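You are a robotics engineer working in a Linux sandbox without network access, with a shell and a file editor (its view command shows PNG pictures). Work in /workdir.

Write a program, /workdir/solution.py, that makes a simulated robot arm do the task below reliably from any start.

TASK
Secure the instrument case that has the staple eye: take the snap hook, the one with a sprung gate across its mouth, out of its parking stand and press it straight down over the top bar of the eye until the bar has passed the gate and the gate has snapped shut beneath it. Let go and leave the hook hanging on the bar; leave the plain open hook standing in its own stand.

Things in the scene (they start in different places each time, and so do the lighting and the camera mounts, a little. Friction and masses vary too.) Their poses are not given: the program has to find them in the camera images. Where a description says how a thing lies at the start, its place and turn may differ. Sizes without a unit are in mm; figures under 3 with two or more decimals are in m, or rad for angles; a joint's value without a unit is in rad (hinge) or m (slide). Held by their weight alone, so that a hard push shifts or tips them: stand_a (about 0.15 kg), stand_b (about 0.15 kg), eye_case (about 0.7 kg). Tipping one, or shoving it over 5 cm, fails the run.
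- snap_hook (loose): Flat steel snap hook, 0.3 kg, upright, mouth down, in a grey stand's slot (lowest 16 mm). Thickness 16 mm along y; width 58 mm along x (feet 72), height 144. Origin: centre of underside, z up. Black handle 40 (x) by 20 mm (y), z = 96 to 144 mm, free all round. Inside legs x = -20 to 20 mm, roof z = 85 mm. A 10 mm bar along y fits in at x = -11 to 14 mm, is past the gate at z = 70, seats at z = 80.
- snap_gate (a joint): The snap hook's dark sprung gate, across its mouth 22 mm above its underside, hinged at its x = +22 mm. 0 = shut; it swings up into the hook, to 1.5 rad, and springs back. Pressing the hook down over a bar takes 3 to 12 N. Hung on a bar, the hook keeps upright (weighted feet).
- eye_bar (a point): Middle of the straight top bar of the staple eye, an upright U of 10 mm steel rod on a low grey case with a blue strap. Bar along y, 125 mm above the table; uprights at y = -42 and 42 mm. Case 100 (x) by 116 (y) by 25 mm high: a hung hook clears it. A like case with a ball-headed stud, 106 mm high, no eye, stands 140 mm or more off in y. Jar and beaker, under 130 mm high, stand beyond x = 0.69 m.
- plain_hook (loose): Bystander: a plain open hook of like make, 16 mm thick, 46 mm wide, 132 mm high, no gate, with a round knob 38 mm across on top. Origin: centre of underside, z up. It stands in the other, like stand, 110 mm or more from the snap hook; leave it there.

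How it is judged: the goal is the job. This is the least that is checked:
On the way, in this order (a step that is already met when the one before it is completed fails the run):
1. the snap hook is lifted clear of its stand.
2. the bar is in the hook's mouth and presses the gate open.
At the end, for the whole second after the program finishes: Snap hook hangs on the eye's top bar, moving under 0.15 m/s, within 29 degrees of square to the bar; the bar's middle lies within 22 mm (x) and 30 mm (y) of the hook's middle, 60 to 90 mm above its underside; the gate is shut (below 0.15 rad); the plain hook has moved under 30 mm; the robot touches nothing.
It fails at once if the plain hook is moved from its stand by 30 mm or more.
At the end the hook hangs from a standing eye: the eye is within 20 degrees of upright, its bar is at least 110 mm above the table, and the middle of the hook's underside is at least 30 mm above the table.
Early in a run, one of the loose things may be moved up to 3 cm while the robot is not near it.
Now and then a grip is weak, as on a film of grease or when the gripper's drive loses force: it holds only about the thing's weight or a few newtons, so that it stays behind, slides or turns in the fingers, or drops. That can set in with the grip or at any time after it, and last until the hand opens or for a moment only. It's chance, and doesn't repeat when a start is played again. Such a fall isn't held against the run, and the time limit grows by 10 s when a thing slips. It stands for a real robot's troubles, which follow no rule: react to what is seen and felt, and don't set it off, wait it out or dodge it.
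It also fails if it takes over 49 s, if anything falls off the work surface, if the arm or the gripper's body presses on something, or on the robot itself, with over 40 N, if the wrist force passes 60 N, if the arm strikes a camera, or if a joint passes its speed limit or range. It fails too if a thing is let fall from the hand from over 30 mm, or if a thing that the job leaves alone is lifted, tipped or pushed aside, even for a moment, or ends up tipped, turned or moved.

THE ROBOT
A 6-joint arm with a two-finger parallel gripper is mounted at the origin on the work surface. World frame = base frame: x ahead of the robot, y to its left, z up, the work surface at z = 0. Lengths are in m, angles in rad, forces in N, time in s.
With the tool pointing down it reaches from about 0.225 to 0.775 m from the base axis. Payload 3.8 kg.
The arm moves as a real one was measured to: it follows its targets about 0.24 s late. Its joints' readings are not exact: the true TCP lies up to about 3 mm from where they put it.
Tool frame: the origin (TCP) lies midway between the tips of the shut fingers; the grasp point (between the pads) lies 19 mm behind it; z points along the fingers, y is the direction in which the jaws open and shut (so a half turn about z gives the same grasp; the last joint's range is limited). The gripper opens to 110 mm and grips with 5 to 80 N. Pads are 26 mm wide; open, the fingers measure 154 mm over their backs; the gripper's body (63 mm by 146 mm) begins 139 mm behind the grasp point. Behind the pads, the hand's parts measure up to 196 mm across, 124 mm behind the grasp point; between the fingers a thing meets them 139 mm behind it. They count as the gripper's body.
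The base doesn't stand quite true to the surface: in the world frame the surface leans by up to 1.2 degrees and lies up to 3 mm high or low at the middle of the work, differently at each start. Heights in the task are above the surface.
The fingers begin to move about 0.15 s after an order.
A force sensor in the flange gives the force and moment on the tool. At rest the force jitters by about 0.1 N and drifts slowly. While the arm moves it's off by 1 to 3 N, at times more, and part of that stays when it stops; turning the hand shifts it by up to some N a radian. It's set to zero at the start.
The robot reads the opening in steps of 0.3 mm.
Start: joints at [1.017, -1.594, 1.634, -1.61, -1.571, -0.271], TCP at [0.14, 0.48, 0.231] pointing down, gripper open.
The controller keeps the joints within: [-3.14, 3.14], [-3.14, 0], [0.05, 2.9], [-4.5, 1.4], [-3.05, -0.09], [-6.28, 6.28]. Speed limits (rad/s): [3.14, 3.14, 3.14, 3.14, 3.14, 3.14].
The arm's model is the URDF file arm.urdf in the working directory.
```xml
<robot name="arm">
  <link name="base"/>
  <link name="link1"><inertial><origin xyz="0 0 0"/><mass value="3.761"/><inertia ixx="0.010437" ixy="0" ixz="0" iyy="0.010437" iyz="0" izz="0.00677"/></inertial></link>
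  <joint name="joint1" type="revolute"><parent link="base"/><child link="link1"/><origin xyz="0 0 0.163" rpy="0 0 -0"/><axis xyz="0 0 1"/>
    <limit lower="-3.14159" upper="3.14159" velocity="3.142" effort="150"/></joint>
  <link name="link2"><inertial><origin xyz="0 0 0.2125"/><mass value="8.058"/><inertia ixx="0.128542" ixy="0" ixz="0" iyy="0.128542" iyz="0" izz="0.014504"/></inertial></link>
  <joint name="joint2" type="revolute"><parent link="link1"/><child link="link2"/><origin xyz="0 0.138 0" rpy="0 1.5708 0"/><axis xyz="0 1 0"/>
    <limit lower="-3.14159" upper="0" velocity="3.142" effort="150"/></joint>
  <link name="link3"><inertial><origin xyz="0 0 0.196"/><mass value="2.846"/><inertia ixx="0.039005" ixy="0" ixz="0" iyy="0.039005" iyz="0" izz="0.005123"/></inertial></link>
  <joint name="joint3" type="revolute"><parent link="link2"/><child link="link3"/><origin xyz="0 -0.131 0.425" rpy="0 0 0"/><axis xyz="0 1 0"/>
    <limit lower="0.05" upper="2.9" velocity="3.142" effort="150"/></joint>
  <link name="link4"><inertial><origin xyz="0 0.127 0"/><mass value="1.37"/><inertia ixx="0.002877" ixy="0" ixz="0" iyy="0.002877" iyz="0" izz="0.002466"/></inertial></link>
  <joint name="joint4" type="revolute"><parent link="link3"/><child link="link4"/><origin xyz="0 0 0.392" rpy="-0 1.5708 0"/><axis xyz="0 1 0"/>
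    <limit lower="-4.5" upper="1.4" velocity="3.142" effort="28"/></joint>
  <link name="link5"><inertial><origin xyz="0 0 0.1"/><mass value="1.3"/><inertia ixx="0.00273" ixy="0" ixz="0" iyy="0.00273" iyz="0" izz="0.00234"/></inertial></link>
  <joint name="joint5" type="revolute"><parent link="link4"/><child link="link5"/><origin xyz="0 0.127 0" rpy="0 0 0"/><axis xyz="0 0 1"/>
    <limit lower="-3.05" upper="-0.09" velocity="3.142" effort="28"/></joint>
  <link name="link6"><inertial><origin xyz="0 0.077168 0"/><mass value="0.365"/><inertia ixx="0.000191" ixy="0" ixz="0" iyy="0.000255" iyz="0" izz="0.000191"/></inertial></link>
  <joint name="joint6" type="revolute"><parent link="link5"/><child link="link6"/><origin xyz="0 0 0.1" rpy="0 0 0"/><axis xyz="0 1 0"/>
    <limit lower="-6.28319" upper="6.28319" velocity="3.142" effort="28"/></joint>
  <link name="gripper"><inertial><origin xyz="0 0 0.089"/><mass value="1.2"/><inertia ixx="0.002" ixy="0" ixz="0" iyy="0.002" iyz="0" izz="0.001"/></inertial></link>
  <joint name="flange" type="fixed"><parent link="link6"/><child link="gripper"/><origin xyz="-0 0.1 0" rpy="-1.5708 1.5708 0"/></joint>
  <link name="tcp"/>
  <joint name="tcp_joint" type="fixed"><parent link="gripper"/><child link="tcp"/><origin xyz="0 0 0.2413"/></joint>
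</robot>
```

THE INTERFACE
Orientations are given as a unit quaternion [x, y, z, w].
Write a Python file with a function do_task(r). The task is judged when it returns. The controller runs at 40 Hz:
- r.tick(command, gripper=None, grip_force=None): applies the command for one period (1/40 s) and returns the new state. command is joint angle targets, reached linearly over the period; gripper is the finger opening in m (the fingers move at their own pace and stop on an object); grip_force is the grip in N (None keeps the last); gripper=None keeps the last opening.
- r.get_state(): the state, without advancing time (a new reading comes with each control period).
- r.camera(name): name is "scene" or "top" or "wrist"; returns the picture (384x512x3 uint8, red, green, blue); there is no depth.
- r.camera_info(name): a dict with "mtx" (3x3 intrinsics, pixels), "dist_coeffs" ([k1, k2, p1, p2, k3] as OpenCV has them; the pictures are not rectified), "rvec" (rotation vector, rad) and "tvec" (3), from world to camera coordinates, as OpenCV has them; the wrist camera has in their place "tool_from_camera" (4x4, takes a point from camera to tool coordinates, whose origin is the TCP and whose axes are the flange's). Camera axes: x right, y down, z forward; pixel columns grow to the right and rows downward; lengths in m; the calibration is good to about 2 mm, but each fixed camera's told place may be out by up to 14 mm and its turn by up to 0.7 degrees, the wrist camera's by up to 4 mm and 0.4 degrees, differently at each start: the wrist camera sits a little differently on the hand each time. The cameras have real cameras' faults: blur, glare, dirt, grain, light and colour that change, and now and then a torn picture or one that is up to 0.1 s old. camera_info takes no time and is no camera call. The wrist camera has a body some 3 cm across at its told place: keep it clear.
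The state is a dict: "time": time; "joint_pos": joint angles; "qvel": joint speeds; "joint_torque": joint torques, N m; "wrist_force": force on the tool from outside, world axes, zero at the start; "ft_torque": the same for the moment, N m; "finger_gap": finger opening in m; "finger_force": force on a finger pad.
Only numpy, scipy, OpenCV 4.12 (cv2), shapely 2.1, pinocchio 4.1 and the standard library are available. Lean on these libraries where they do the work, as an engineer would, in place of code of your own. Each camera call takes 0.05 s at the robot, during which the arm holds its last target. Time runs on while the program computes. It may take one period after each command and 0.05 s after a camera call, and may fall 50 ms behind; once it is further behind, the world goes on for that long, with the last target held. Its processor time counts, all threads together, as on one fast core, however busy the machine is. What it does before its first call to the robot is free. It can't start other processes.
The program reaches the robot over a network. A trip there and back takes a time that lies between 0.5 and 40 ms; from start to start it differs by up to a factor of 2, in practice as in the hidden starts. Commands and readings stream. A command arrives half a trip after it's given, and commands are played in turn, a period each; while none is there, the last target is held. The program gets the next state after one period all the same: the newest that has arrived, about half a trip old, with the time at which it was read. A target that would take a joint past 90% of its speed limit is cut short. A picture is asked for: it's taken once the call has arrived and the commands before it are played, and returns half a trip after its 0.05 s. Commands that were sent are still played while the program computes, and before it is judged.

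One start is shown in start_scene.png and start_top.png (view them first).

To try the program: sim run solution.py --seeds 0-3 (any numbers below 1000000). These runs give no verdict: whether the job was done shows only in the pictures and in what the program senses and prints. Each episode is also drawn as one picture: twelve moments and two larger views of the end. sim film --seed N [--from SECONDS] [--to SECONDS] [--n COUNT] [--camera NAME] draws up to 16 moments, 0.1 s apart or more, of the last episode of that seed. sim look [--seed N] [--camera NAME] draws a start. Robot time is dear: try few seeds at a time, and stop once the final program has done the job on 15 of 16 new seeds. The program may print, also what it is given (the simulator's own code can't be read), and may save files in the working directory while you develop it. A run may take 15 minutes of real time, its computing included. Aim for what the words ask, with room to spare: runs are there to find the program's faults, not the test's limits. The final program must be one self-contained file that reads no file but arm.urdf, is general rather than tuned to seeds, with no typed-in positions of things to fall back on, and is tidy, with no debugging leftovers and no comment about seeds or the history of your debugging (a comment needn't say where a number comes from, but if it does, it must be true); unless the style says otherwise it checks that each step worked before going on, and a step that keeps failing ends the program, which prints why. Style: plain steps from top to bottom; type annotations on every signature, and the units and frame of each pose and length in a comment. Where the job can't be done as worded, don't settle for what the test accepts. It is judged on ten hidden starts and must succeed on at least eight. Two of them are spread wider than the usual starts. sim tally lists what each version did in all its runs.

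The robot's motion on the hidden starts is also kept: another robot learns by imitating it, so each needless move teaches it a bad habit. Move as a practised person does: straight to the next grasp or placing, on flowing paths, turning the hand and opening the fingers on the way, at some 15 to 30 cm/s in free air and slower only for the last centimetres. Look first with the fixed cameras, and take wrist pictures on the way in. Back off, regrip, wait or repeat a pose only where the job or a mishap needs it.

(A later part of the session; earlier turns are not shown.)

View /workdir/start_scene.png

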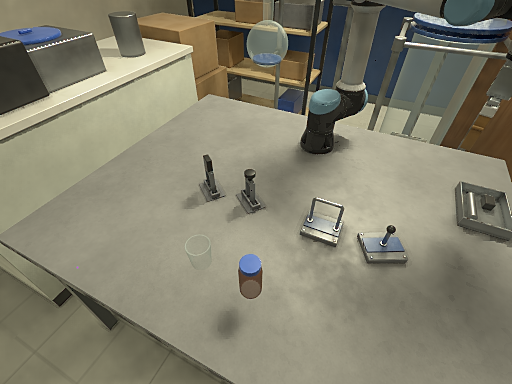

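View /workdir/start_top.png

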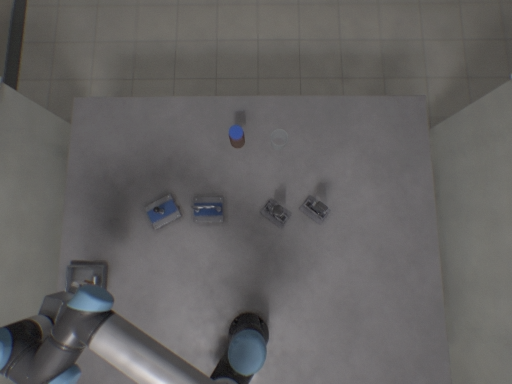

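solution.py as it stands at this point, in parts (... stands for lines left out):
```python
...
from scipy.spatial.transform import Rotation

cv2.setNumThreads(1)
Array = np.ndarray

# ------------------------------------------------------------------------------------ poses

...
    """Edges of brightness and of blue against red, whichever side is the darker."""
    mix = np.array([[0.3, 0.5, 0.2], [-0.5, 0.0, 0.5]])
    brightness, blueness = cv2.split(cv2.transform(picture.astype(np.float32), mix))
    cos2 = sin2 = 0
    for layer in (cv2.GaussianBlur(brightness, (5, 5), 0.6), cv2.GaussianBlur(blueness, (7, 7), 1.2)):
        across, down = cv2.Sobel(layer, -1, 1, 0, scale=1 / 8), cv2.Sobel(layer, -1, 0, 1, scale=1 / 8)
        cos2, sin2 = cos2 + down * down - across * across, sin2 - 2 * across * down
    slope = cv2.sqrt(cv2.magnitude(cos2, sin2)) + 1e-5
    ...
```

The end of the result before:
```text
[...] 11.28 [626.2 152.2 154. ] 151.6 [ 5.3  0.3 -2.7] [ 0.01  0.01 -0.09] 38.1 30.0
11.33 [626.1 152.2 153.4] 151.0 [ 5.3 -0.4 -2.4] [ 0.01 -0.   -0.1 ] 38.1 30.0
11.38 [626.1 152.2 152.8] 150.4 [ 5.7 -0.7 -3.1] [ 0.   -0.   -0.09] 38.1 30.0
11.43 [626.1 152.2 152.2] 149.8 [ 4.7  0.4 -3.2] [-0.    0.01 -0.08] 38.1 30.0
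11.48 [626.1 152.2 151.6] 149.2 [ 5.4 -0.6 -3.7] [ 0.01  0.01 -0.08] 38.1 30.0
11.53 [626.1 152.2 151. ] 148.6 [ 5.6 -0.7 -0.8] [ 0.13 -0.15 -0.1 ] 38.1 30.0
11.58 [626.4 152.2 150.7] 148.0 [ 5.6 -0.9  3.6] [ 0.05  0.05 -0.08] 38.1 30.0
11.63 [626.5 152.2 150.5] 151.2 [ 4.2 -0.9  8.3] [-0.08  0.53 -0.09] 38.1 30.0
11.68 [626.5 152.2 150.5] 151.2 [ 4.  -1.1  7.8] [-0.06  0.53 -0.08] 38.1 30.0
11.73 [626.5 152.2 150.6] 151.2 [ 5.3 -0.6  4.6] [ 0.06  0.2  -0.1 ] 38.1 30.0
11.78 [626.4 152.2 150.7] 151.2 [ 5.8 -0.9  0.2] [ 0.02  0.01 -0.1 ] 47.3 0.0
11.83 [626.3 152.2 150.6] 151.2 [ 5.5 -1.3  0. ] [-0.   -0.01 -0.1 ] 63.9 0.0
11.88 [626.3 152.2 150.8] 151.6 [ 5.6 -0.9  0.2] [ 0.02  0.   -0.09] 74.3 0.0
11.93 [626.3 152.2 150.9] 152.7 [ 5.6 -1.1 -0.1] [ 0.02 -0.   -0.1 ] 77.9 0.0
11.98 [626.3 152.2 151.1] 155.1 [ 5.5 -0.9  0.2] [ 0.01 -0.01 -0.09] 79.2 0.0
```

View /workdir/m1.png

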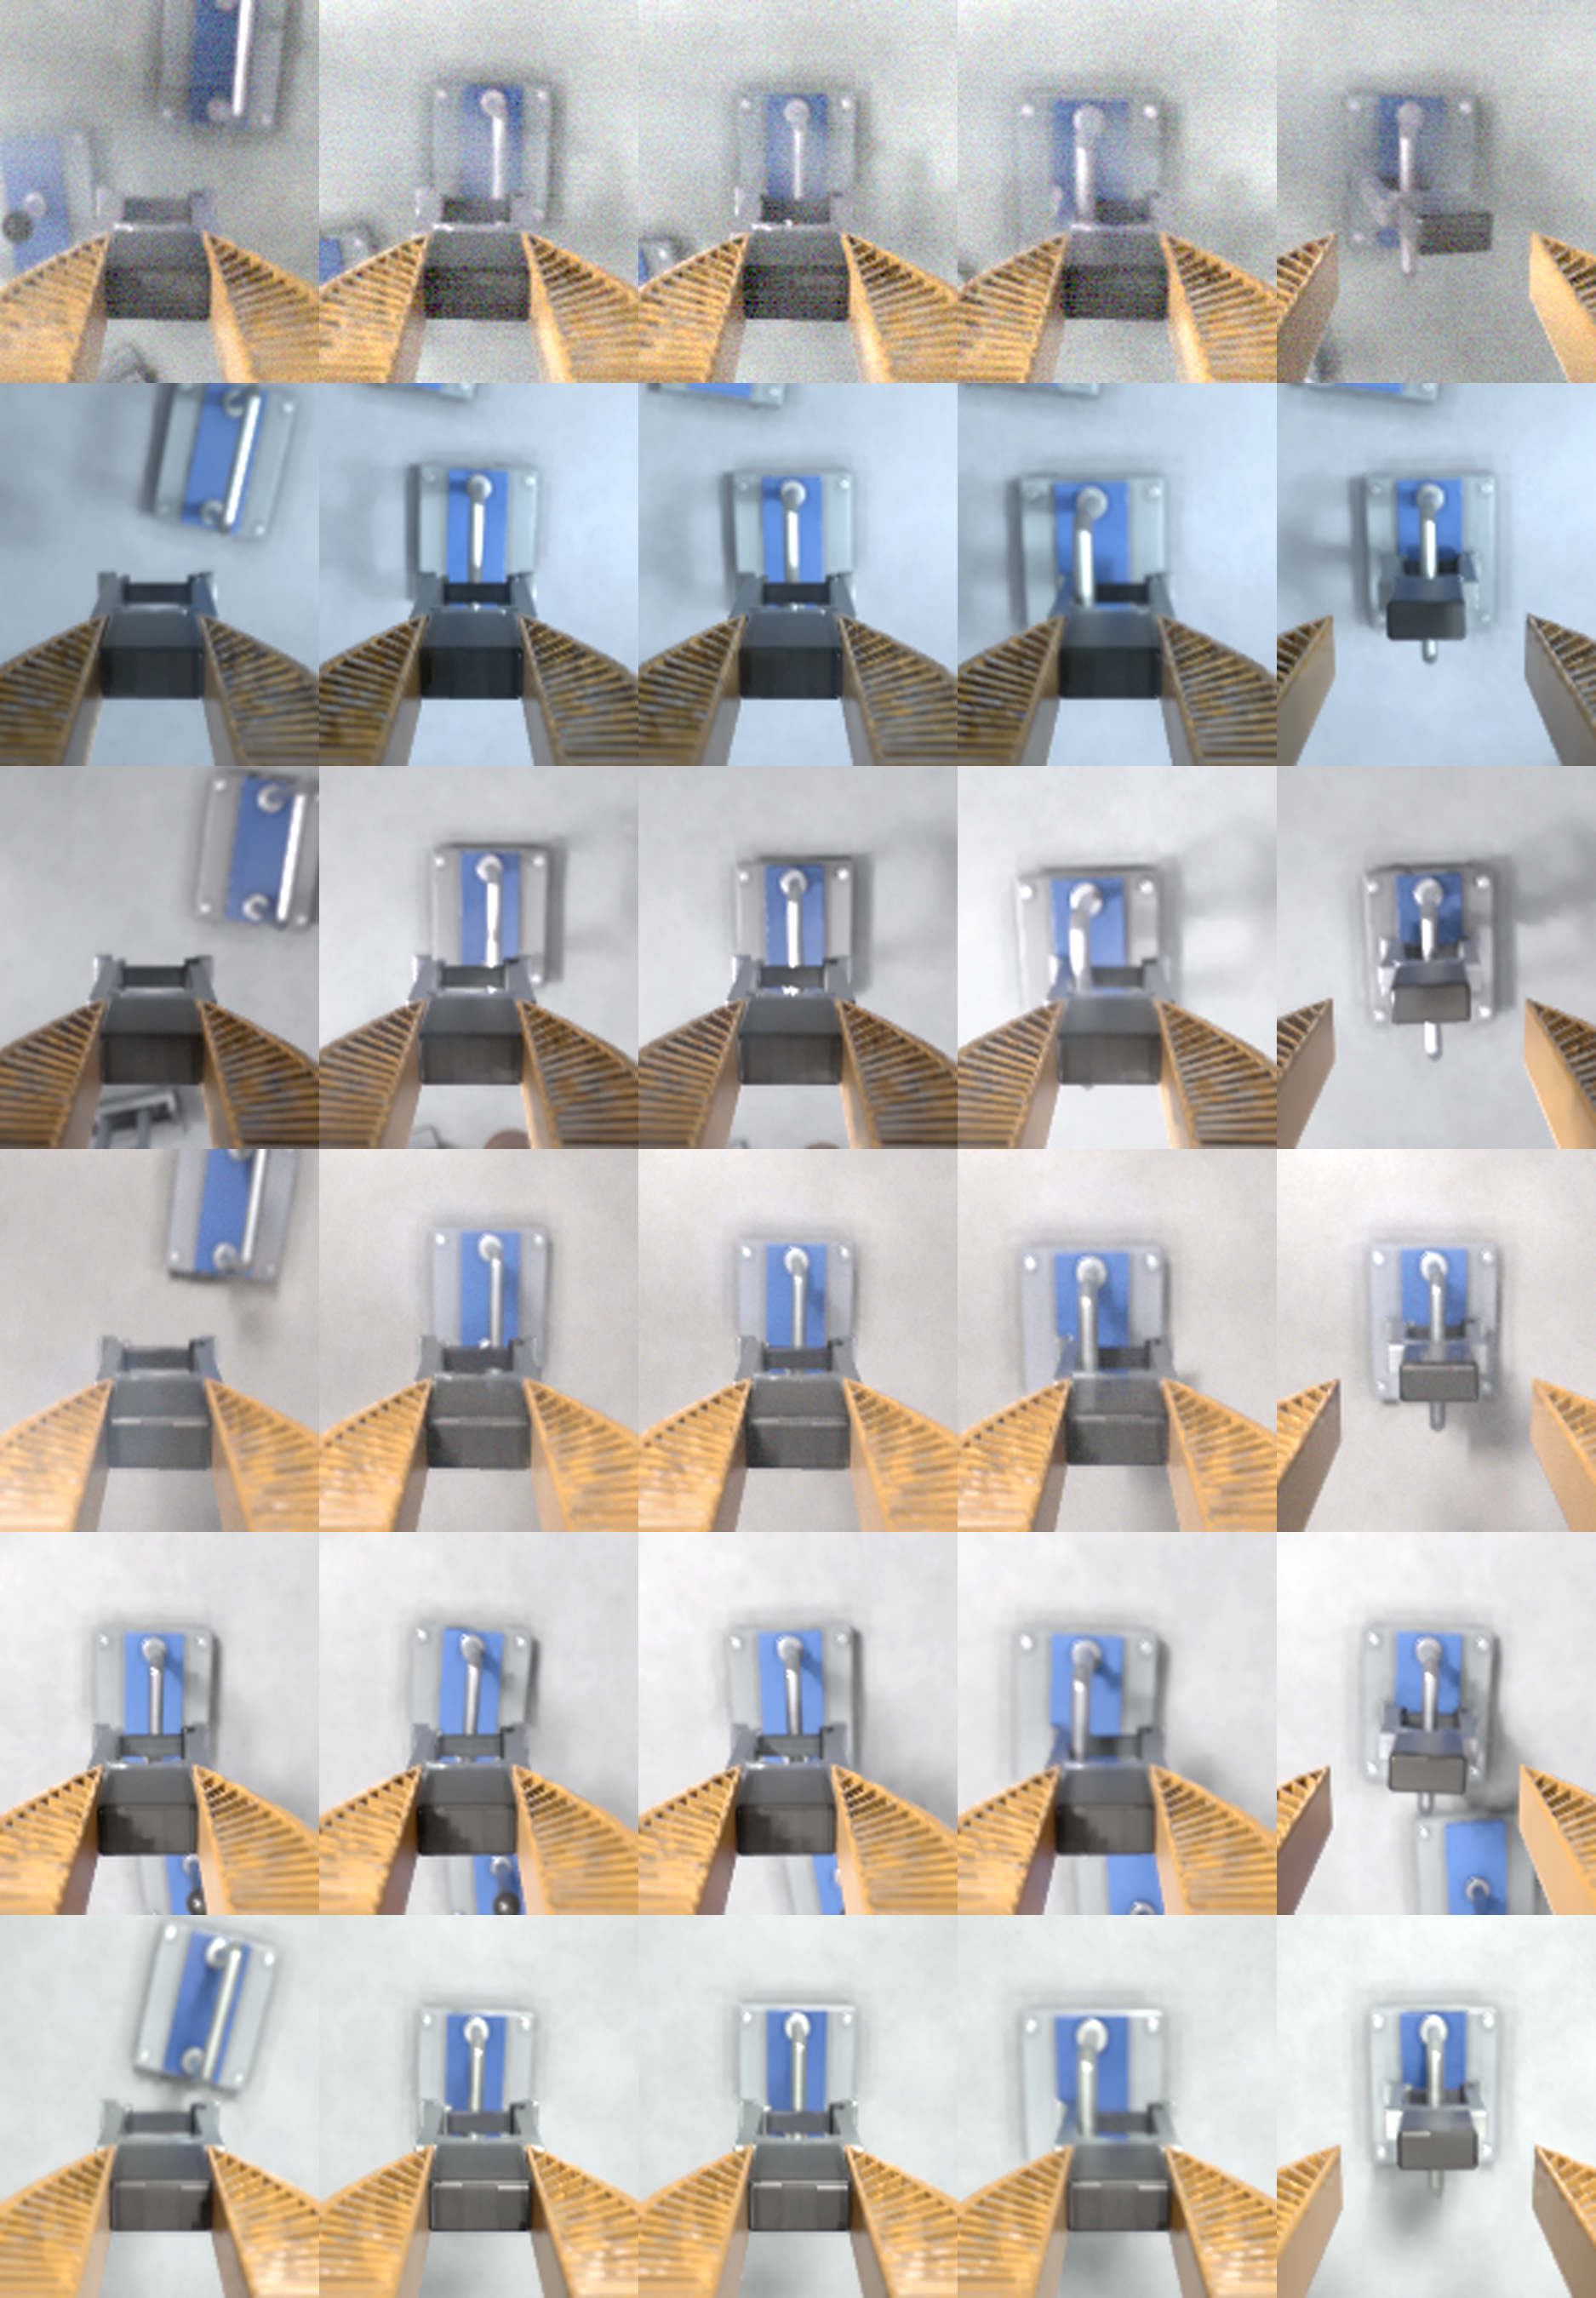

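```bash
cd /workdir; python - <<'E'
s=open('p_vision.py').read()
a=s.index('    cos2 = sin2 = 0');b=s.index('        across, down')
s=s[:a]+'''    grain = float(np.median(np.abs(brightness[::4, 1::4] - brightness[::4, ::4])) / brightness.mean())
    blur = float(np.clip(0.5 + BK * grain, 0.6, 1.1))  # pixels
    cos2 = sin2 = 0
    for layer in (cv2.GaussianBlur(brightness, (5, 5), blur), cv2.GaussianBlur(blueness, (9, 9), 2 * blur)):
'''+s[b:]
s=s.replace("Array = np.ndarray","Array = np.ndarray\nBK=12")
open('p_vision.py','w').write(s)
E
cat p_vision.py p_task.py > solution.py
cat > t5.py <<'E'
from vw import *
import solution as S
class Fake:
    def __init__(s,d): s.d=d; s.i=2; s.st=d['pics'][2][2]
    def get_state(s): return s.st
    def camera_info(s,n): return s.d['info'][n]
    def camera(s,n): s.st=s.d['pics'][s.i][3]; return s.d['pics'][s.i][1]
    def at(s,i): s.i=i; s.st=s.d['pics'][i][2]
HANDLE=make_shape(HANDLE_EDGES,SNAP_SOLIDS[:1]);TOP=make_shape(HANDLE_EDGES[:1],[])
H=np.array([[0,1,0,0],[1,0,0,0],[0,0,-1,.108],[0,0,0,1.]])
def hang(sh,view,eye):
    piv=eye@make_pose([0,0,.125]);sw=nudged(piv,np.outer(np.linspace(-.36,.36,9),[0,0,0,*eye[:3,1]]))@make_pose([0,0,-.08])
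    return refine(sh,[view],best_of(search(sh,view,sw,5)).pose,ALL_AXES[[0,1,2,5]]).score
for s in range(6,14):
  d=load(s);o=''
  for S.BK in (0,12):
    f=Fake(d);arm=Arm(f);arm.calibrate();n=len(d['pics'])
    T=tool_pose(d['pics'][-1][2]['joint_pos']);eye=make_pose([*T[:2,3],0],[0,0,heading(T[:3,1])]);arm.held=H
    for i in (8,9,10,n-2):
        f.at(i);v=arm.unobstructed(arm.look());m=locate(EYE_CASE,v,eye,30 if i==8 else 12,.2)
        if i==8: e8=m.pose;v8=v
        o+=f' {m.score:.2f} {np.degrees(heading(m.pose[:3,0]))%180:5.1f}'
    arm.held=None;f.at(n-1);v=arm.unobstructed(arm.look())
    o+=' | '+' '.join(f'{hang(sh,v,m.pose):.2f}/{hang(sh,v8,e8):.2f}' for sh in (SNAP,HANDLE,TOP))+'\n'
  b=d['pics'][8][1].astype(np.float32)@[.3,.5,.2]
  print(s,round(np.median(np.abs(b[::4,1::4]-b[::4,::4]))/b.mean(),3));print(o,end='')
E
python t5.py; python t1.py | cut -c1-140
```

```text
6 0.035
 0.39  21.7 0.25  21.7 0.21  21.7 0.14  17.1 | 0.21/0.01 0.39/0.07 0.60/0.23
 0.40  21.7 0.26  21.7 0.21  21.7 0.16  20.0 | 0.20/-0.08 0.39/0.05 0.61/0.19
7 0.005
 0.50   7.4 0.33   5.7 0.31   7.4 0.27   5.7 | 0.30/-0.06 0.55/0.07 0.71/0.28
 0.50   7.4 0.33   5.7 0.31   7.4 0.27   5.7 | 0.30/-0.06 0.55/0.07 0.71/0.28
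8 0.006
 0.47  32.0 0.34  30.3 0.28  29.1 0.21  31.4 | 0.31/0.01 0.53/0.01 0.61/0.16
 0.47  32.0 0.34  30.3 0.28  29.1 0.21  31.4 | 0.31/0.01 0.53/0.01 0.61/0.16
9 0.01
 0.45   8.6 0.33  12.0 0.27   9.7 0.22   9.7 | 0.36/-0.04 0.47/0.01 0.59/0.03
 0.45   8.6 0.32  12.0 0.27   9.7 0.22   9.7 | 0.36/-0.04 0.47/0.01 0.59/0.03
10 0.004
 0.50   8.0 0.27   6.3 0.27   6.8 0.21   6.3 | 0.35/-0.03 0.53/-0.05 0.63/0.08
 0.50   8.0 0.27   6.3 0.27   6.8 0.21   6.3 | 0.35/-0.03 0.53/-0.05 0.63/0.08
11 0.015
 0.44  33.1 0.35  33.1 0.27  29.1 0.21  29.1 | 0.39/0.06 0.56/0.02 0.70/0.10
 0.44  33.1 0.35  33.1 0.26  29.1 0.21  26.8 | 0.39/0.05 0.59/0.07 0.67/0.10
12 0.007
 0.42  22.9 0.38  22.3 0.33  22.9 0.26  22.9 | 0.41/0.05 0.55/0.12 0.67/0.12
 0.42  22.9 0.38  22.3 0.33  22.9 0.26  22.9 | 0.41/0.05 0.55/0.12 0.67/0.12
13 0.005
 0.48   9.1 0.27  10.3 0.30   9.1 0.24  10.9 | 0.39/-0.07 0.56/-0.05 0.62/0.13
 0.48   9.1 0.27  10.3 0.30   9.1 0.24  10.9 | 0.39/-0.07 0.56/-0.05 0.62/0.13
0 0.70  snap 0.61,-0.24, 37 0.39/0.22 | plain 0.51,-0.11, 73 0.30/0.28 | eye 0.52,+0.04,  2 0.34/0.26 | stud 0.44,+0.31, 35 0.37/0.29 | [ 1.
1 0.62  snap 0.48,-0.23, 66 0.31/0.20 | plain 0.55,-0.32,166 0.20/0.23 | eye 0.56,+0.33, 27 0.46/0.00 | stud 0.49,+0.05, 24 0.42/0.35 | [1. 
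2 0.63  snap 0.51,-0.24, 42 0.34/0.26 | plain 0.53,-0.09, 29 0.34/0.26 | eye 0.61,+0.36, 12 0.43/0.33 | stud 0.54,+0.07, -2 0.49/0.36 | [ 2.
3 0.83  snap 0.51,-0.20, 63 0.36/0.23 | plain 0.46,-0.37, 43 0.36/0.33 | eye 0.57,+0.15,  0 0.42/0.30 | stud 0.56,+0.31, 45 0.44/0.00 | [-0.
4 0.72  snap 0.55,-0.39, 38 0.41/0.28 | plain 0.51,-0.11, 34 0.37/0.31 | eye 0.62,+0.24, 24 0.46/0.35 | stud 0.57,+0.04, 28 0.48/0.35 | [-1.
5 0.78  snap 0.40,-0.22, 39 0.38/0.00 | plain 0.53,-0.28, 33 0.35/0.27 | eye 0.49,+0.17, 20 0.38/0.26 | stud 0.46,+0.36, 25 0.41/0.00 | [-3.
6 0.66  snap 0.61,-0.37, 42 0.38/0.22 | plain 0.61,-0.14, 59 0.39/0.28 | eye 0.55,+0.18, 22 0.41/0.21 | stud 0.48,+0.01, 33 0.33/0.28 | [-0.
7 0.71  snap 0.39,-0.16, 46 0.40/0.24 | plain 0.53,-0.28, 74 0.37/0.30 | eye 0.54,+0.19,  9 0.45/0.25 | stud 0.45,+0.34, -1 0.47/0.34 | [-0.
8 0.60  snap 0.54,-0.21, 54 0.35/0.23 | plain 0.70,-0.10, 51 0.33/0.27 | eye 0.63,+0.15, 31 0.46/0.00 | stud 0.44,+0.28,  2 0.42/0.35 | [0. 
9 0.70  snap 0.45,-0.16, 49 0.36/0.20 | plain 0.54,-0.32, 71 0.31/0.25 | eye 0.58,+0.40, 10 0.39/0.30 | stud 0.52,+0.06, 38 0.43/0.28 | [-0.
10 0.64  snap 0.60,-0.26, 55 0.41/0.00 | plain 0.52,-0.18, 55 0.36/0.29 | eye 0.51,+0.22,  8 0.40/0.00 | stud 0.58,+0.06, 17 0.42/0.27 | [1.
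11 0.69  snap 0.38,-0.23, 21 0.38/0.28 | plain 0.49,-0.11, 42 0.39/0.28 | eye 0.35,+0.23, 33 0.41/0.28 | stud 0.48,+0.07, -4 0.42/0.29 | [ 1
12 0.72  snap 0.45,-0.22, 39 0.35/0.20 | plain 0.51,-0.33, 29 0.34/0.25 | eye 0.66,+0.14, 21 0.44/0.31 | stud 0.59,+0.33,  2 0.46/0.35 | [-1
13 0.73  snap 0.41,-0.20, 46 0.37/0.23 | plain 0.56,-0.32, 31 0.38/0.27 | eye 0.50,+0.11,  9 0.41/0.27 | stud 0.58,+0.37, 38 0.41/0.00 | [-0
14 0.79  snap 0.60,-0.06, 59 0.34/0.23 | plain 0.56,-0.30, 78 0.34/0.28 | eye 0.45,+0.05, 16 0.42/0.00 | stud 0.58,+0.31,  4 0.42/0.30 | [ 1
15 0.68  snap 0.47,-0.40, 10 0.36/0.24 | plain 0.48,-0.12, 41 0.35/0.33 | eye 0.55,+0.28, 12 0.41/0.00 | stud 0.44,+0.11, 23 0.45/0.00 | [-0
16 0.60  snap 0.62,-0.04, 61 0.34/0.22 | plain 0.56,-0.31, 72 0.33/0.29 | eye 0.44,-0.01, 35 0.43/0.00 | stud 0.49,+0.32,167 0.39/0.29 | [1.
17 0.70  snap 0.50,-0.31, 46 0.44/0.27 | plain 0.47,-0.11, 58 0.38/0.31 | eye 0.55,+0.09,  7 0.45/0.31 | stud 0.53,+0.28, 21 0.45/0.31 | [-2
18 0.80  snap 0.49,-0.06, 18 0.39/0.32 | plain 0.48,-0.33, 35 0.34/0.29 | eye 0.41,+0.25,  7 0.47/0.00 | stud 0.55,+0.12, 23 0.45/0.33 | [ 1
19 0.70  snap 0.56,-0.12, 15 0.39/0.27 | plain 0.47,-0.32, 58 0.39/0.30 | eye 0.53,+0.32,  3 0.41/0.30 | stud 0.50,+0.07, 21 0.44/0.29 | [0.
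```

```bash
cd /workdir; python - <<'E'
s=open('p_vision.py').read()
a=s.index('    grain = float');b=s.index('        across, down')
s=s[:a]+'''    cos2 = sin2 = 0
    for layer in (cv2.GaussianBlur(brightness, (5, 5), 0.6), cv2.GaussianBlur(blueness, (7, 7), 1.2)):
'''+s[b:]
s=s.replace("\nBK=12","")
s=s.replace("from typing import Any, Callable, Sequence","from typing import Any, Sequence")
s=s.replace('''SNAP = make_shape(HANDLE_EDGES + FRAME_EDGES + GATE_EDGES + FOOT_EDGES, SNAP_SOLIDS)
''','''HANDLE = make_shape(HANDLE_EDGES, SNAP_SOLIDS[:1])
SNAP = make_shape(HANDLE_EDGES + FRAME_EDGES + MOUTH_EDGES + FOOT_EDGES, SNAP_SOLIDS)
''').replace("GATE_EDGES = [line((-20, y, 24), (20, y, 24)) for y in (-6, 6)]","MOUTH_EDGES = [line((-20, y, z), (20, y, z)) for y, z in ((-6, 24), (6, 24), (-8, 84), (8, 84))]")
s=s.replace("# Hooks: origin at the centre of the underside. The stand's floor is 6 mm above the table.","# Hooks: origin at the centre of the underside. Rounded edges show a little inside the true size.")
s=s.replace('''

def fingertips(''','''
SNAP_HOOK, PLAIN_HOOK, EYE, STUD = "snap hook", "plain hook", "eye case", "stud case"
SHAPES = {SNAP_HOOK: PARKED_SNAP, PLAIN_HOOK: PARKED_PLAIN, EYE: EYE_CASE, STUD: STUD_CASE}
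LOOKALIKES = {SNAP_HOOK: PLAIN_HOOK, EYE: STUD}
STAND_FLOOR = 0.006  # m: a parked hook's underside above the table
BAR = np.array([0, 0, 0.125])  # m, eye case frame: middle of the bar
SEAT = np.array([0, 0, 0.080])  # m, hook frame: where the bar seats
HOOK_MIDDLE = np.array([0, 0, 0.072])  # m, hook frame


def fingertips(''')
s=s.replace('''    pose: Array  # in the frame''','''    pose: Array  # m, in the frame''')
s=s.replace("    camera: Array  # the camera's pose","    camera: Array  # the camera's pose, m: in the world frame, or in the tool frame for things in the hand")
a=s.index('def best_of')
s=s[:a]+'''def best_of(matches: Sequence[Match]) -> Match:
    return max(matches, key=lambda match: match.score)


def total_score(matches: Sequence[Match]) -> float:
    return sum(match.score for match in matches)


ALL_AXES = np.diag([0.002, 0.002, 0.003, 0.04, 0.04, 0.04])  # first steps: m and rad, parent frame
SHIFT_AXES = ALL_AXES[[0, 1]]
LEVEL_AXES = ALL_AXES[[0, 1, 5]]
UPRIGHT_AXES = ALL_AXES[[0, 1, 2, 5]]


def locate(shape: Shape, view: View, pose: Array, reach: int, turn: float) -> Match:
    """Best match within reach (pixels) and turn (rad) of the pose, at the pose's height."""
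    turns = np.linspace(-turn, turn, 1 + 2 * round(turn / 0.1))
    rough = best_of(search(shape, view, turned(pose, turns), reach))
    return refine(shape, [view], rough.pose, LEVEL_AXES if turn else SHIFT_AXES)


def busy_spots(view: View, count: int) -> Array:
    """Points (m, world) within the arm's reach that cover the patches of edges seen from above."""
    per_metre = view.matrix[0, 0] / view.camera[2, 3]  # pixels
    busy = cv2.GaussianBlur(cv2.magnitude(*cv2.split(view.field)), (0, 0), 0.032 * per_metre)
    rim = [(radius * np.cos(angle), radius * np.sin(angle), 0)  # m, world
           for radius, way in ((0.775, 1), (0.25, -1)) for angle in way * np.linspace(-1.1, 1.1, 12)]
    inside = np.zeros_like(busy)
    cv2.fillPoly(inside, project(view, np.eye(4)[None], np.array(rim)).astype(np.int32), 1)
    busy *= inside
    pixels = []
    for _ in range(count):
        pixels.append(cv2.minMaxLoc(busy)[3])
        cv2.circle(busy, pixels[-1], round(0.075 * per_metre), 0, cv2.FILLED)
    return points_at_height(view, np.array(pixels), 0.03)


def survey(top: View, scene: View) -> dict[str, Match]:
    """Find the two hooks and the two cases in the fixed views, each at a different place."""
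    spots = busy_spots(top, 9)
    turns = np.radians(np.arange(0, 180, 12))
    options = []
    for name, shape in SHAPES.items():
        height = STAND_FLOOR if name in (SNAP_HOOK, PLAIN_HOOK) else 0.0  # m, world
        pairs = []
        for spot in spots:
            above = search(shape, top, turned(make_pose([*spot[:2], height]), turns), 12)
            above = sorted(above, key=lambda match: match.score)[-9:]
            aside = search(shape, scene, np.array([match.pose for match in above]), 14)
            pairs.append(max(zip(above, aside), key=total_score))
        found = []
        for pair in sorted(pairs, key=total_score)[-3:]:
            a, b = (refine(shape, [view], match.pose, LEVEL_AXES) for view, match in zip((top, scene), pair))
            b.pose[:3, 3] = (a.pose[:3, 3] + b.pose[:3, 3]) / 2
            found.append(Match(b.pose, (a.score + b.score) / 2))
        options.append(found)

    def merit(choice: Sequence[Match]) -> float:
        clashes = sum(np.linalg.norm(a.pose[:2, 3] - b.pose[:2, 3]) < 0.06
                      for a, b in itertools.combinations(choice, 2))
        return total_score(choice) - clashes

    return dict(zip(SHAPES, max(itertools.product(*options), key=merit)))


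def hangs_on_bar(view: View, eye: Array) -> bool:
    """Whether the view shows the handle where a hook seated on the eye case's bar has it."""
    swings = np.outer(np.linspace(-0.36, 0.36, 9), [0, 0, 0, *eye[:3, 1]])
    poses = nudged(eye @ make_pose(BAR), swings) @ make_pose(-SEAT)
    match = refine(HANDLE, [view], best_of(search(HANDLE, view, poses, 10)).pose, UPRIGHT_AXES)
    return match.score > 0.27


def find_fallen(view: View) -> Match:
    """The best match of the snap hook lying on its side, on the table or on something low."""
    turns = np.radians(np.arange(0, 360, 7.5))
    matches = []
    for spot in busy_spots(view, 10):
        poses = turned(make_pose([*spot[:2], 0.01], [np.pi / 2, 0, 0]), turns) @ make_pose(-HOOK_MIDDLE)
        matches += sorted(search(SNAP, view, poses, 28), key=lambda match: match.score)[-3:]
    return best_of([refine_fallen([view], match.pose)
                    for match in sorted(matches, key=lambda match: match.score)[-6:]])


def refine_fallen(views: Sequence[View], pose: Array) -> Match:
    """Refine a lying hook's pose, letting it rise and slope along its length."""
    slope = 0.04 * pose[:3, 0]
    axes = np.vstack([UPRIGHT_AXES, [*np.cross(slope, -pose[:3, :3] @ HOOK_MIDDLE), *slope]])
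    return refine(SNAP, views, refine(SNAP, views, pose, LEVEL_AXES).pose, axes)
'''
open('p_vision.py','w').write(s)

s=open('p_task.py').read()
s=s[:s.index('class Arm:')]
s=s.replace('''class Mishap(Exception):
    """A step that didn't work."""
''','''class Mishap(Exception):
    """A step that didn't work, and may be tried again."""


class Failure(Exception):
    """The job can't go on."""
''')
s=s.replace("MODEL = pin","HAND_BODY_ROW = 298  # the hand's body fills the wrist picture below this row\nMODEL = pin",1)
s=s.replace('''        joints = joints + np.linalg.solve(jacobian.T @ jacobian + 1e-5 * np.eye(6), jacobian.T @ error)
    return joints
''','''        joints = joints + np.linalg.solve(jacobian.T @ jacobian + 1e-4 * np.eye(6), jacobian.T @ error)
    return joints.clip(MODEL.lowerPositionLimit + 0.1, MODEL.upperPositionLimit - 0.1)


def within_reach(postures: Sequence[Array], joints: Array) -> bool:
    """Whether the arm can go from the joint angles (rad) through the postures, clear of itself."""
    for start, end in itertools.pairwise(postures):
        for posture in np.linspace(start, end, 25):
            pose = posture_pose(posture)
            joints = solve_joints(pose, joints)
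            wrist = transform(pose, np.array([0, 0, -0.34]))  # m, world
            if np.abs(tool_pose(joints) - pose).max() > 0.003 or np.hypot(*wrist[:2]) < 0.22 or joints[2] > 2.6:
                return False
    return True
''')
s=s.replace("    change: Array\n","    change: Array  # of posture: m and rad, world\n")
s+='''class Arm:
    """Moves the hand by the sum of overlapping strokes, so that corners and corrections flow."""

    def __init__(self, robot: Any) -> None:
        self.robot = robot
        self.state = robot.get_state()
        self.joints = np.array(self.state["joint_pos"], float)  # rad, last sent
        self.origin = np.array([*self.tool[:3, 3], heading(self.tool[:3, 0]), 0.0])  # posture before the strokes
        self.strokes: list[Stroke] = []
        self.clock = 0.0  # s of motion sent
        self.opening: float | None = None  # m
        self.squeeze: float | None = None  # N
        self.held: Array | None = None  # the hook's pose (m, tool frame) while it is gripped
        self.lifts = [self.state["wrist_force"][2]]  # N, upward force on the tool, one per period
        info = robot.camera_info("wrist")
        self.lens = np.array(info["mtx"], float), np.array(info["dist_coeffs"], float)
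        self.mount = np.array(info["tool_from_camera"], float)  # wrist camera's pose, m, tool frame

    @property
    def tool(self) -> Array:
        """The TCP's measured pose."""
        return tool_pose(self.state["joint_pos"])

    @property
    def height(self) -> float:
        """The TCP's measured height (m, world)."""
        return self.tool[2, 3]

    @property
    def gap(self) -> float:
        """The fingers' measured opening (m)."""
        return self.state["finger_gap"]

    @property
    def goal(self) -> Array:
        """The posture in which the strokes end."""
        return self.origin + sum(stroke.change for stroke in self.strokes)

    @property
    def finish(self) -> float:
        """When (s) the last stroke ends."""
        return max((stroke.end for stroke in self.strokes), default=self.clock)

    def upward_force(self, periods: int = 2) -> float:
        """Upward force (N) on the tool over the last periods. Its zero drifts: use differences."""
        return float(np.mean(self.lifts[-periods:]))

    def move(self, change: Sequence[float], speed: float = CRUISE, ramp: float = 0.45,
             start: float = 0.0) -> Stroke:
        """Add a stroke that begins at the start time (s), or now. Parts of the change of posture
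        that are left out are zero."""
        change = np.pad(np.array(change, float), (0, 5 - len(change)))
        steady = max(np.linalg.norm(change[:3]) / speed, np.abs(change[3:]).max() / TURN_RATE, ramp / 2)
        self.strokes.append(Stroke(change, max(start, self.clock), steady, ramp))
        return self.strokes[-1]

    def move_to_height(self, height: float, speed: float, ramp: float = 0.45, start: float = 0.0) -> Stroke:
        """Add a vertical stroke that ends with the TCP at the height (m, world)."""
        return self.move([0, 0, height - self.goal[2]], speed, ramp, start)

    def steer(self, posture: Array) -> Array:
        """Bend the motion under way so that it ends above the posture; return the correction."""
        change = (posture - self.goal) * [1, 1, 0, 1, 1]
        self.move(change, ramp=0.3)
        return change

    def brake(self) -> None:
        """Slow down smoothly."""
        for stroke in self.strokes:
            stroke.cut(self.clock)

    def stop(self, rise: float) -> None:
        """Drop the strokes at once, and stay this far (m) above the present height."""
        self.origin = self.origin + sum(stroke.done_by(self.clock) for stroke in self.strokes)
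        self.origin[2] = self.height + rise
        self.strokes = []

    def tick(self) -> None:
        """Send one period of motion, watching that a gripped hook stays between the fingers."""
        self.clock += PERIOD
        posture = self.origin + sum(stroke.done_by(self.clock) for stroke in self.strokes)
        step = solve_joints(posture_pose(posture), self.joints) - self.joints
        self.joints = self.joints + step / max(1.0, np.abs(step).max() / (JOINT_SPEED * PERIOD))
        self.state = self.robot.tick(self.joints, self.opening, self.squeeze)
        self.lifts.append(self.state["wrist_force"][2])
        if self.held is not None and self.gap < EMPTY_GAP:
            self.held = None
            raise Mishap("the hook slipped out of the fingers")

    def run_to(self, time: float) -> None:
        """Send the motion up to the time (s)."""
        while self.clock < time:
            self.tick()

    def settle(self) -> None:
        """Finish the strokes and let the arm catch up."""
        self.run_to(self.finish + 2 * LAG)

    def look(self) -> View:
        """A wrist view, in the world frame."""
        before = self.robot.get_state()
        picture = self.robot.camera("wrist")
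        self.state = after = self.robot.get_state()
        back = 0.055 / max(after["time"] - before["time"], 0.05)  # the picture is about 0.055 s old
        joints = after["joint_pos"] + back * np.subtract(before["joint_pos"], after["joint_pos"])
        if self.lens[1].any():
            picture = cv2.undistort(picture, *self.lens)
        return View(self.lens[0], tool_pose(joints) @ self.mount, edge_field(picture))

    def in_tool_frame(self, view: View) -> View:
        """A wrist view, for finding what is in the hand."""
        return replace(view, camera=self.mount)

    def unobstructed(self, view: View) -> View:
        """A wrist view without the edges of the hand and of the hook in it."""
        parts = [np.array([(x, side * (self.gap / 2 + out), z) for x in (-0.016, 0.016)  # m, tool frame
                           for out, z in ((-0.002, 0.003), (0.006, 0.003), (-0.002, -0.14), (0.055, -0.14))])
                 for side in (-1, 1)]
        if self.held is not None:
            parts.append(transform(self.held, SNAP.edges[:, :3] * [1.1, 1.4, 1]))
        field = view.field.copy()
        field[HAND_BODY_ROW:] = 0
        for part in parts:
            pixels = project(self.in_tool_frame(view), np.eye(4)[None], part)[0].astype(np.int32)
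            cv2.fillConvexPoly(field, cv2.convexHull(pixels), (0, 0))
        return replace(view, field=field)


# ---------------------------------------------------------------------------- parts of steps

Places = dict[str, Array]  # pose (m, world) of each thing; the snap hook's is that in its stand

GRIP_HEIGHT = 0.108  # m, hook frame: the TCP, 12 mm above the hook's shoulders
OPENING = 0.080  # m: 20 mm of room on each side of the handle
LIGHT_GRIP, FIRM_GRIP = 30.0, 75.0  # N
APPROACH_HEIGHT = 0.215  # m, world: the empty hand's TCP, above everything on the table
CARRY_CLEARANCE = 0.120  # m that the carried hook is above its seated height: it clears everything
GATE_TO_SEAT = 0.062  # m that the hook goes down from touching the gate to its seat
CREEP = 0.012  # m/s when feeling for a hard contact
WHOLE_SCORE, PART_SCORE = 0.26, 0.13  # least match of a thing in full view, and of one half hidden


def find(arm: Arm, places: Places, name: str) -> None:
    """First wrist sighting of a thing, which may have been moved: update its place, and make
    sure that it is not its lookalike."""
    for turn in (0.3, np.pi / 2, np.pi / 2):
        view = arm.look()
        follow_hook(arm, view)
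        view = arm.unobstructed(view)
        match = locate(SHAPES[name], view, places[name], 36, turn)
        other = LOOKALIKES[name]
        if locate(SHAPES[other], view, match.pose, 6, 0.1).score > max(WHOLE_SCORE, match.score + 0.05):
            places[name], places[other] = places[other], match.pose
            raise Mishap(f"the {other} was taken for the {name}")
        show(name, match)
        if match.score > WHOLE_SCORE:
            places[name] = match.pose
            return
        arm.run_to(arm.clock + 0.25)
    raise Mishap(f"the wrist camera doesn't find the {name}")


def track(arm: Arm, places: Places, name: str, reach: int, turn: float) -> View:
    """Update a thing's place from a wrist view, and return the view. A bad picture is taken again."""
    for _ in range(3):
        view = arm.look()
        follow_hook(arm, view)
        view = arm.unobstructed(view)
        match = locate(SHAPES[name], view, places[name], reach, turn)
        show(name, match)
        if match.score > (WHOLE_SCORE if arm.held is None else PART_SCORE):
            places[name] = match.pose
            return view
        arm.run_to(arm.clock + 0.1)
        reach = 20
    raise Mishap(f"the wrist camera lost sight of the {name}")


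def follow_hook(arm: Arm, view: View) -> float:
    """Update a gripped hook's pose in the hand from a wrist view, and squeeze harder if it has
    moved. Return how far (m) it has slid out."""
    if arm.held is None:
        return 0.0
    view = arm.in_tool_frame(view)
    if -arm.held[2, 2] < 0.95:  # gripped at a slant: its weight may have turned it about the pads
        pads = make_pose([0, 0, -0.008])  # m, tool frame
        swings = nudged(pads, np.outer(np.linspace(-0.6, 0.6, 25), [0, 0, 0, 0, 1, 0]))
        poses = swings @ np.linalg.inv(pads) @ arm.held
        arm.held = refine(SNAP, [view], poses[score(SNAP, view, poses).argmax()], ALL_AXES[[0, 2, 4]]).pose
        show("slant", Match(arm.held, score(SNAP, view, arm.held[None])[0]))
        return 0.0
    slides = np.arange(-0.012, 0.036, 0.002)
    poses = nudged(arm.held, np.outer(slides, [*-arm.held[:3, 2], 0, 0, 0]))
    scores = score(SNAP, view, poses)
    best = scores.argmax()
    print("  slide", round(slides[best] * 1e3), scores.max().round(2), scores[6].round(2), round(arm.gap * 1e3, 1), round(arm.state["finger_force"]))
    if abs(slides[best]) < 0.007 or scores[best] < np.interp(0, slides, scores) + 0.07:
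        return 0.0
    arm.held, arm.squeeze = poses[best], FIRM_GRIP
    return float(slides[best])


def show(n, m):
    print(n, (m.pose[:3, 3] * 1e3).round(1), np.degrees(Rotation.from_matrix(m.pose[:3, :3]).as_euler("ZXY")).round(1), round(m.score, 2))


def parked_posture(hook: Array, near: float) -> Array:
    """Posture for gripping the upright hook, with the yaw that is closest to near (rad)."""
    return np.array([*transform(hook, np.array([0, 0, GRIP_HEIGHT])),
                     nearest_heading(heading(hook[:3, 1]), near), 0])


def seat_posture(held: Array, eye: Array, near: float) -> Array:
    """Posture in which a hook held so (m, tool frame) is upright and seated on the middle of the
    bar, with the yaw that is closest to near (rad)."""
    posture = np.array([0, 0, 0, nearest_heading(heading(eye[:3, 1]), near), np.arctan2(held[0, 2], -held[2, 2])])
    posture[:3] = transform(eye, BAR) - transform(posture_pose(posture) @ held, SEAT)
    return posture


def close_on_handle(arm: Arm, hook: Array, force: float) -> None:
    """Grip the hook at this pose with the force (N), and check that the handle is held."""
    arm.opening, arm.squeeze = 0.0, force
    deadline = arm.clock + 1.0
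    while arm.clock < deadline and arm.state["finger_force"] < force / 2:
        arm.tick()
    if not EMPTY_GAP < arm.gap < 0.046:
        raise Mishap(f"the fingers closed to {arm.gap * 1000:.0f} mm, not on the handle")
    if arm.state["finger_force"] < force / 2:
        raise Mishap("the grip is weak")
    arm.held = np.linalg.inv(posture_pose(arm.goal)) @ hook


def open_hand(arm: Arm) -> None:
    """Open the fingers until they are off the handle."""
    arm.held, arm.opening = None, OPENING
    deadline = arm.clock + 1.0
    while arm.gap < 0.048 and arm.clock < deadline:
        arm.tick()


def touch_down(arm: Arm, height: float, leeway: float) -> bool:
    """Lower the TCP to a height (m, world) give or take the leeway (m), stopping just off
    whatever is met there. Return whether something was."""
    arm.run_to(arm.move_to_height(height + leeway, 0.12).end + LAG)
    rest = arm.upward_force(4)
    creep = arm.move_to_height(height - leeway, CREEP, ramp=0.2)
    while arm.clock < creep.end + LAG:
        arm.tick()
        if arm.upward_force() - rest > 4:
            arm.stop(0.0015)
            return True
    return False


def hand_is_clear(posture: Array, places: Places) -> bool:
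    """Whether the open hand keeps off the hooks' stands and the cases in the posture."""
    points = np.vstack([transform(places[name], (STAND if name == SNAP_HOOK else shape).edges[:, :3])
                        for name, shape in SHAPES.items()])
    points = points[points[:, 2] > posture[2] - 0.005]
    x, y, z = np.abs(transform(np.linalg.inv(posture_pose(posture)), points)).T  # m, tool frame
    fingers = (x < 0.02) & (z < 0.14) & (y > OPENING / 2 - 0.012) & (y < OPENING / 2 + 0.008 + 0.3 * z)
    body = (x < 0.045) & (z > 0.135) & (y < 0.1)
    return not (fingers | body).any()


def fallen_posture(hook: Array, tilt: float, near: float) -> Array:
    """Posture for gripping the lying hook with the hand tilted (rad) over the handle's end, so
    that the hand needn't lie level once the hook is upright. The yaw is closest to near (rad)."""
    yaw = near + (heading(hook[:3, 2]) - near + np.pi) % (2 * np.pi) - np.pi
    return np.array([*transform(hook, np.array([0, 0, 0.115])), yaw, -tilt])


# ------------------------------------------------------------------------------------ steps


def look_over_table(arm: Arm) -> Places:
    """Find the things with the fixed cameras, and correct the wrist camera's place on the hand
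    from where it sees the fingertips."""
    fingers, view = fingertips(arm.gap), arm.in_tool_frame(arm.look())
    match = refine(fingers, [view], search(fingers, view, np.eye(4)[None], 7)[0].pose, SHIFT_AXES)
    if match.score > 0.4:
        arm.mount = np.linalg.inv(match.pose) @ arm.mount
    for _ in range(3):
        found = survey(*(fixed_view(arm.robot.camera(name), arm.robot.camera_info(name)) for name in ("top", "scene")))
        for k in found: show(k, found[k])
        if min(found[SNAP_HOOK].score, found[EYE].score) > 0.22:
            return {name: match.pose for name, match in found.items()}
    raise Failure("the fixed cameras don't show both the snap hook and the eye")


def take_from_stand(arm: Arm, places: Places) -> None:
    """Reach over the parked hook, grip its handle and lift it clear."""
    bar_yaw = nearest_heading(heading(places[EYE][:3, 1]), arm.goal[3])
    posture = parked_posture(places[SNAP_HOOK], bar_yaw)
    across = arm.move([*posture[:2], APPROACH_HEIGHT, *posture[3:]] - arm.goal, ramp=0.6)
    arm.opening = OPENING
    arm.run_to(across.end - 0.45)
    find(arm, places, SNAP_HOOK)
    arm.steer(parked_posture(places[SNAP_HOOK], arm.goal[3]))

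    down = arm.move_to_height(posture[2], 0.13, start=arm.finish - 0.15)
    heights = [STAND_FLOOR]  # m, world: the hook's underside as expected, then as seen
    for time, reach in ((0.45, 14), (0.8, 6)):
        arm.run_to(down.start + time)
        view = track(arm, places, SNAP_HOOK, reach, 0.1)
        heights.append(refine(PARKED_SNAP, [view], places[SNAP_HOOK], UPRIGHT_AXES).pose[2, 3])
        arm.steer(parked_posture(places[SNAP_HOOK], arm.goal[3]))
    hook = places[SNAP_HOOK].copy()
    hook[2, 3] = np.clip(np.mean(heights), STAND_FLOOR - 0.006, STAND_FLOOR + 0.01)
    arm.move_to_height(hook[2, 3] + GRIP_HEIGHT, 0.13, ramp=0.2)
    while np.linalg.norm(arm.tool[:3, 3] - arm.goal[:3]) > 0.006 and arm.clock < arm.finish + LAG:
        arm.tick()
    close_on_handle(arm, hook, LIGHT_GRIP)
    arm.held = refine(SNAP, [arm.in_tool_frame(arm.look())], arm.held, ALL_AXES[:1]).pose

    gripped_at = arm.goal[2]  # m, world
    up = arm.move_to_height(seat_posture(arm.held, places[EYE], bar_yaw)[2] + CARRY_CLEARANCE, 0.22)
    arm.run_to(up.end - 0.45)
    slide = follow_hook(arm, arm.look())
    if slide > 0:
        arm.brake()
        touch_down(arm, gripped_at + slide + 0.004, 0.016)
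        open_hand(arm)
        raise Mishap("the hook slid in the fingers and was put back")


def take_fallen(arm: Arm, places: Places, hook: Array, first_view: View) -> None:
    """Grip the lying hook at a slant, lift it and swing it upright."""
    for tilt, half_turns in itertools.product(np.radians([45, 30, 15]), (0, 1, -1)):
        posture = fallen_posture(hook, tilt, arm.goal[3])
        above = posture + [0, 0, 0.17, 0, 0]
        held = np.linalg.inv(posture_pose(posture)) @ hook
        hover = seat_posture(held, places[EYE], posture[3] + half_turns * np.pi) + [0, 0, CARRY_CLEARANCE, 0, 0]
        raised = np.array([*posture[:2], hover[2], posture[3], hover[4]])
        if hand_is_clear(posture, places) and within_reach([arm.goal, above, posture, raised, hover], arm.joints):
            break
    else:
        raise Failure("the hand can't get at the fallen hook")
    arm.opening = OPENING
    arm.move(above - arm.goal, ramp=0.6)
    arm.settle()
    match = refine_fallen([first_view, arm.unobstructed(arm.look())], hook)
    show("fallen2", match); print("tilt", tilt, half_turns)
    if match.score < WHOLE_SCORE:
        raise Mishap("the fallen hook isn't where it was seen")
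    hook = match.pose
    posture = fallen_posture(hook, tilt, arm.goal[3])
    arm.steer(posture)
    if touch_down(arm, max(posture[2], 0.008), 0.014):
        print("touched", arm.goal[2], posture[2])
    arm.settle()
    close_on_handle(arm, hook, FIRM_GRIP)
    up = arm.move_to_height(hover[2], 0.2)
    arm.move([0, 0, 0, 0, hover[4] - arm.goal[4]], start=up.start + 0.7)
    arm.run_to(arm.finish - 0.6)
    arm.move([0, 0, 0, hover[3] - arm.goal[3]], ramp=0.6)


def carry_to_eye(arm: Arm, places: Places) -> None:
    """Bring the hook above the middle of the bar, square to it."""
    def hover() -> Array:
        return seat_posture(arm.held, places[EYE], arm.goal[3]) + [0, 0, CARRY_CLEARANCE, 0, 0]

    across = arm.move(hover() - arm.goal, ramp=0.6)
    arm.run_to(arm.finish - 0.45)
    find(arm, places, EYE)
    arm.move(hover() - arm.goal, ramp=0.3)
    arm.run_to(arm.finish)
    track(arm, places, EYE, 14, 0)
    arm.steer(hover())


def press_onto_bar(arm: Arm, places: Places) -> None:
    """Press the hook down, feeling for the gate to open, the gate to shut and the bar to seat."""
    def seated() -> Array:
        return seat_posture(arm.held, places[EYE], arm.goal[3])

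    for _ in range(3):
        down = arm.move_to_height(seated()[2] + 0.018, 0.06, ramp=0.35)
        arm.run_to(down.start + 0.45)
        track(arm, places, EYE, 8, 0)
        if abs(arm.steer(seated())[:3] @ places[EYE][:3, 0]) < 0.005:
            break
        down.cut(arm.clock)
        arm.move_to_height(seated()[2] + CARRY_CLEARANCE - 0.01, 0.1, ramp=0.3)
        arm.run_to(arm.finish)
    else:
        raise Mishap("the hook won't line up with the bar")

    while arm.height > seated()[2] + GATE_TO_SEAT + 0.025 and arm.clock < down.end:
        arm.tick()
    rest = arm.upward_force(10)
    while arm.upward_force() - rest < 1.6:
        if arm.clock > down.end + LAG:
            raise Mishap("the gate didn't meet the bar")
        arm.tick()
    print("gate at", round((arm.height - GATE_TO_SEAT - seated()[2]) * 1e3, 1))
    seat = arm.height - GATE_TO_SEAT  # m, world: the TCP's height with the bar seated
    if arm.clock < down.end - down.ramp:
        down.stretch(arm.goal[2] - down.change[2] - seat - 0.008)
    else:
        down = arm.move_to_height(seat + 0.008, 0.06, ramp=0.35)
    creep = arm.move_to_height(seat - 0.04, CREEP, ramp=0.35, start=down.end - down.ramp)

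    opened = shut = False
    while True:
        arm.tick()
        push, to_go = arm.upward_force() - rest, arm.height - seat
        opened |= push > 2 and to_go < GATE_TO_SEAT - 0.008
        if opened and not shut and push < 1 and to_go < 0.04:
            shut = True
            recentre(arm, places)
        if push > (4 if shut and to_go < 0.01 else 18):
            break
        if arm.clock > creep.end:
            raise Mishap("the bar didn't reach its seat")
    arm.stop(0.0005)
    print("seat at", round(to_go * 1e3, 1), opened, shut)
    if not shut and to_go > 0.012:
        raise Mishap("the hook is blocked before the bar has passed the gate")


def recentre(arm: Arm, places: Places) -> None:
    """The swinging gate nudges the case aside: follow it, so that the hook will hang upright."""
    match = locate(EYE_CASE, arm.unobstructed(arm.look()), places[EYE], 11, 0)
    show("shoved", match)
    if match.score > PART_SCORE:
        across_bar = places[EYE][:3, 0]
        shift = across_bar * np.clip((match.pose - places[EYE])[:3, 3] @ across_bar, -0.015, 0.015)  # m, world
        places[EYE][:3, 3] += shift
        arm.move(shift, ramp=0.25)


def let_go(arm: Arm, places: Places) -> None:
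    """Open the hand, rise, and check that the hook hangs on the bar."""
    open_hand(arm)
    arm.run_to(arm.move([0, 0, 0.07], 0.18).end + LAG)
    if not any(hangs_on_bar(arm.unobstructed(arm.look()), places[EYE]) for _ in range(2)):
        raise Mishap("the hook isn't seen hanging on the bar")


def back_off(arm: Arm) -> None:
    """After a mishap: stop, open the hand unless it holds the hook, and rise clear."""
    arm.brake()
    if arm.held is None:
        open_hand(arm)
    arm.move_to_height(max(arm.goal[2], APPROACH_HEIGHT if arm.held is None else 0.28), 0.18)
    arm.run_to(arm.finish)


def look_for_hook(arm: Arm, places: Places, lost_at: Array) -> tuple[str, Array, View]:
    """Find the hook that left the hand at a point (m, world). Return whether it is "hanging",
    "parked" or "fallen", with its pose and the view that shows it."""
    forward = np.array([np.cos(arm.goal[3]), np.sin(arm.goal[3]), 0])
    for ahead in (None, 0.11, 0.25, -0.05):  # m past the point, as the camera sees best behind the TCP
        spot = arm.goal[:3] if ahead is None else lost_at + ahead * forward
        spot = spot[:2] * np.clip(np.hypot(*spot[:2]), 0.3, 0.72) / np.hypot(*spot[:2])
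        arm.move([*spot, max(arm.goal[2], APPROACH_HEIGHT), arm.goal[3], 0] - arm.goal)
        arm.settle()
        view = arm.unobstructed(arm.look())
        if hangs_on_bar(view, places[EYE]):
            return "hanging", places[EYE] @ make_pose(BAR - SEAT), view
        parked = locate(PARKED_SNAP, view, places[SNAP_HOOK], 20, 0.3)
        show("parked", parked); show("handle", refine(HANDLE, [view], parked.pose, SHIFT_AXES))
        if parked.score > WHOLE_SCORE and refine(HANDLE, [view], parked.pose, SHIFT_AXES).score > 0.27:
            places[SNAP_HOOK] = parked.pose
            return "parked", parked.pose, view
        fallen = find_fallen(view)
        show("fallen", fallen)
        if fallen.score > 0.33:
            return "fallen", fallen.pose, view
    raise Failure("the hook is lost")


def hang_hook(arm: Arm) -> None:
    """The whole job. After a mishap it goes on from wherever the hook is then."""
    places = look_over_table(arm)
    lost_at = None  # m, world: where the hand last had the hook
    for _ in range(5):
        try:
            if arm.held is None:
                state, hook, view = ("parked", None, None) if lost_at is None else look_for_hook(arm, places, lost_at)
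                if state == "hanging":
                    return
                if state == "parked":
                    take_from_stand(arm, places)
                else:
                    take_fallen(arm, places, hook, view)
            carry_to_eye(arm, places)
            press_onto_bar(arm, places)
            let_go(arm, places)
            return
        except Mishap as mishap:
            print(f"{arm.state['time']:.1f} s: {mishap}")
            if arm.squeeze is not None:
                lost_at = arm.tool[:3, 3]
            back_off(arm)
    raise Failure("too many mishaps")


def do_task(r: Any) -> None:
    try:
        hang_hook(Arm(r))
        print("Done: the snap hook hangs on the eye.")
    except (Failure, Mishap) as reason:
        print(f"Gave up: {reason}.")
'''
s=s.replace("EMPTY_GAP =","JOINT_SPEED = 2.4  # rad/s at most\nEMPTY_GAP =",1)
open('p_task.py','w').write(s)
s=open('p_vision.py').read()
s=s.replace("HANDLE = make_shape","STAND = make_shape(STAND_EDGES, STAND_SOLIDS)\nHANDLE = make_shape",1)
open('p_vision.py','w').write(s)
E
cat > inj_drop.py <<'E'


def _wrap(x):
    # development only: open the fingers for a moment part-way through the carry
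    class W:
        n = 0; t0 = None
        def __getattr__(s, k): return getattr(x, k)
        def tick(s, c, g=None, f=None):
            st = x.get_state()
            if s.t0 is None and st['finger_force'] > 10: s.t0 = st['time']
            if s.t0 and 1.7 < st['time'] - s.t0 < 1.9: g = 0.046
            return x.tick(c, g, f)
    return W()
E
sh go.sh 14 inj_drop.py
```

```text
seed 14: ran (10.92 s, 0.29 s of it while the program computed)
  peaks : {'wrist_N': 4.62, 'joint_speed': 0.4}
    snap hook [598.5 -58.6   6. ] [60.6  0.   0. ] 0.35
    plain hook [ 562.8 -304.9    6. ] [78.3  0.   0. ] 0.36
    eye case [450.4  48.6   0. ] [15.4  0.   0. ] 0.43
    stud case [580.4 312.5   0. ] [5.2 0.  0. ] 0.41
    snap hook [599.5 -70.8   6. ] [58.9  0.   0. ] 0.39
    snap hook [601.9 -72.9   6. ] [62.3  0.   0. ] 0.39
    snap hook [601.6 -72.6   6. ] [60.  0.  0.] 0.41
      slide 6 0.34 0.29 38.1 30
      slide 10 0.37 0.25 38.1 30
    eye case [471.5  30.3   0. ] [16.6  0.   0. ] 0.47
    7.4 s: the hook slipped out of the fingers
    Done: the snap hook hangs on the eye.
seed 14 drawn, picture: /workdir/pics/film_39_14.png
1 run
```

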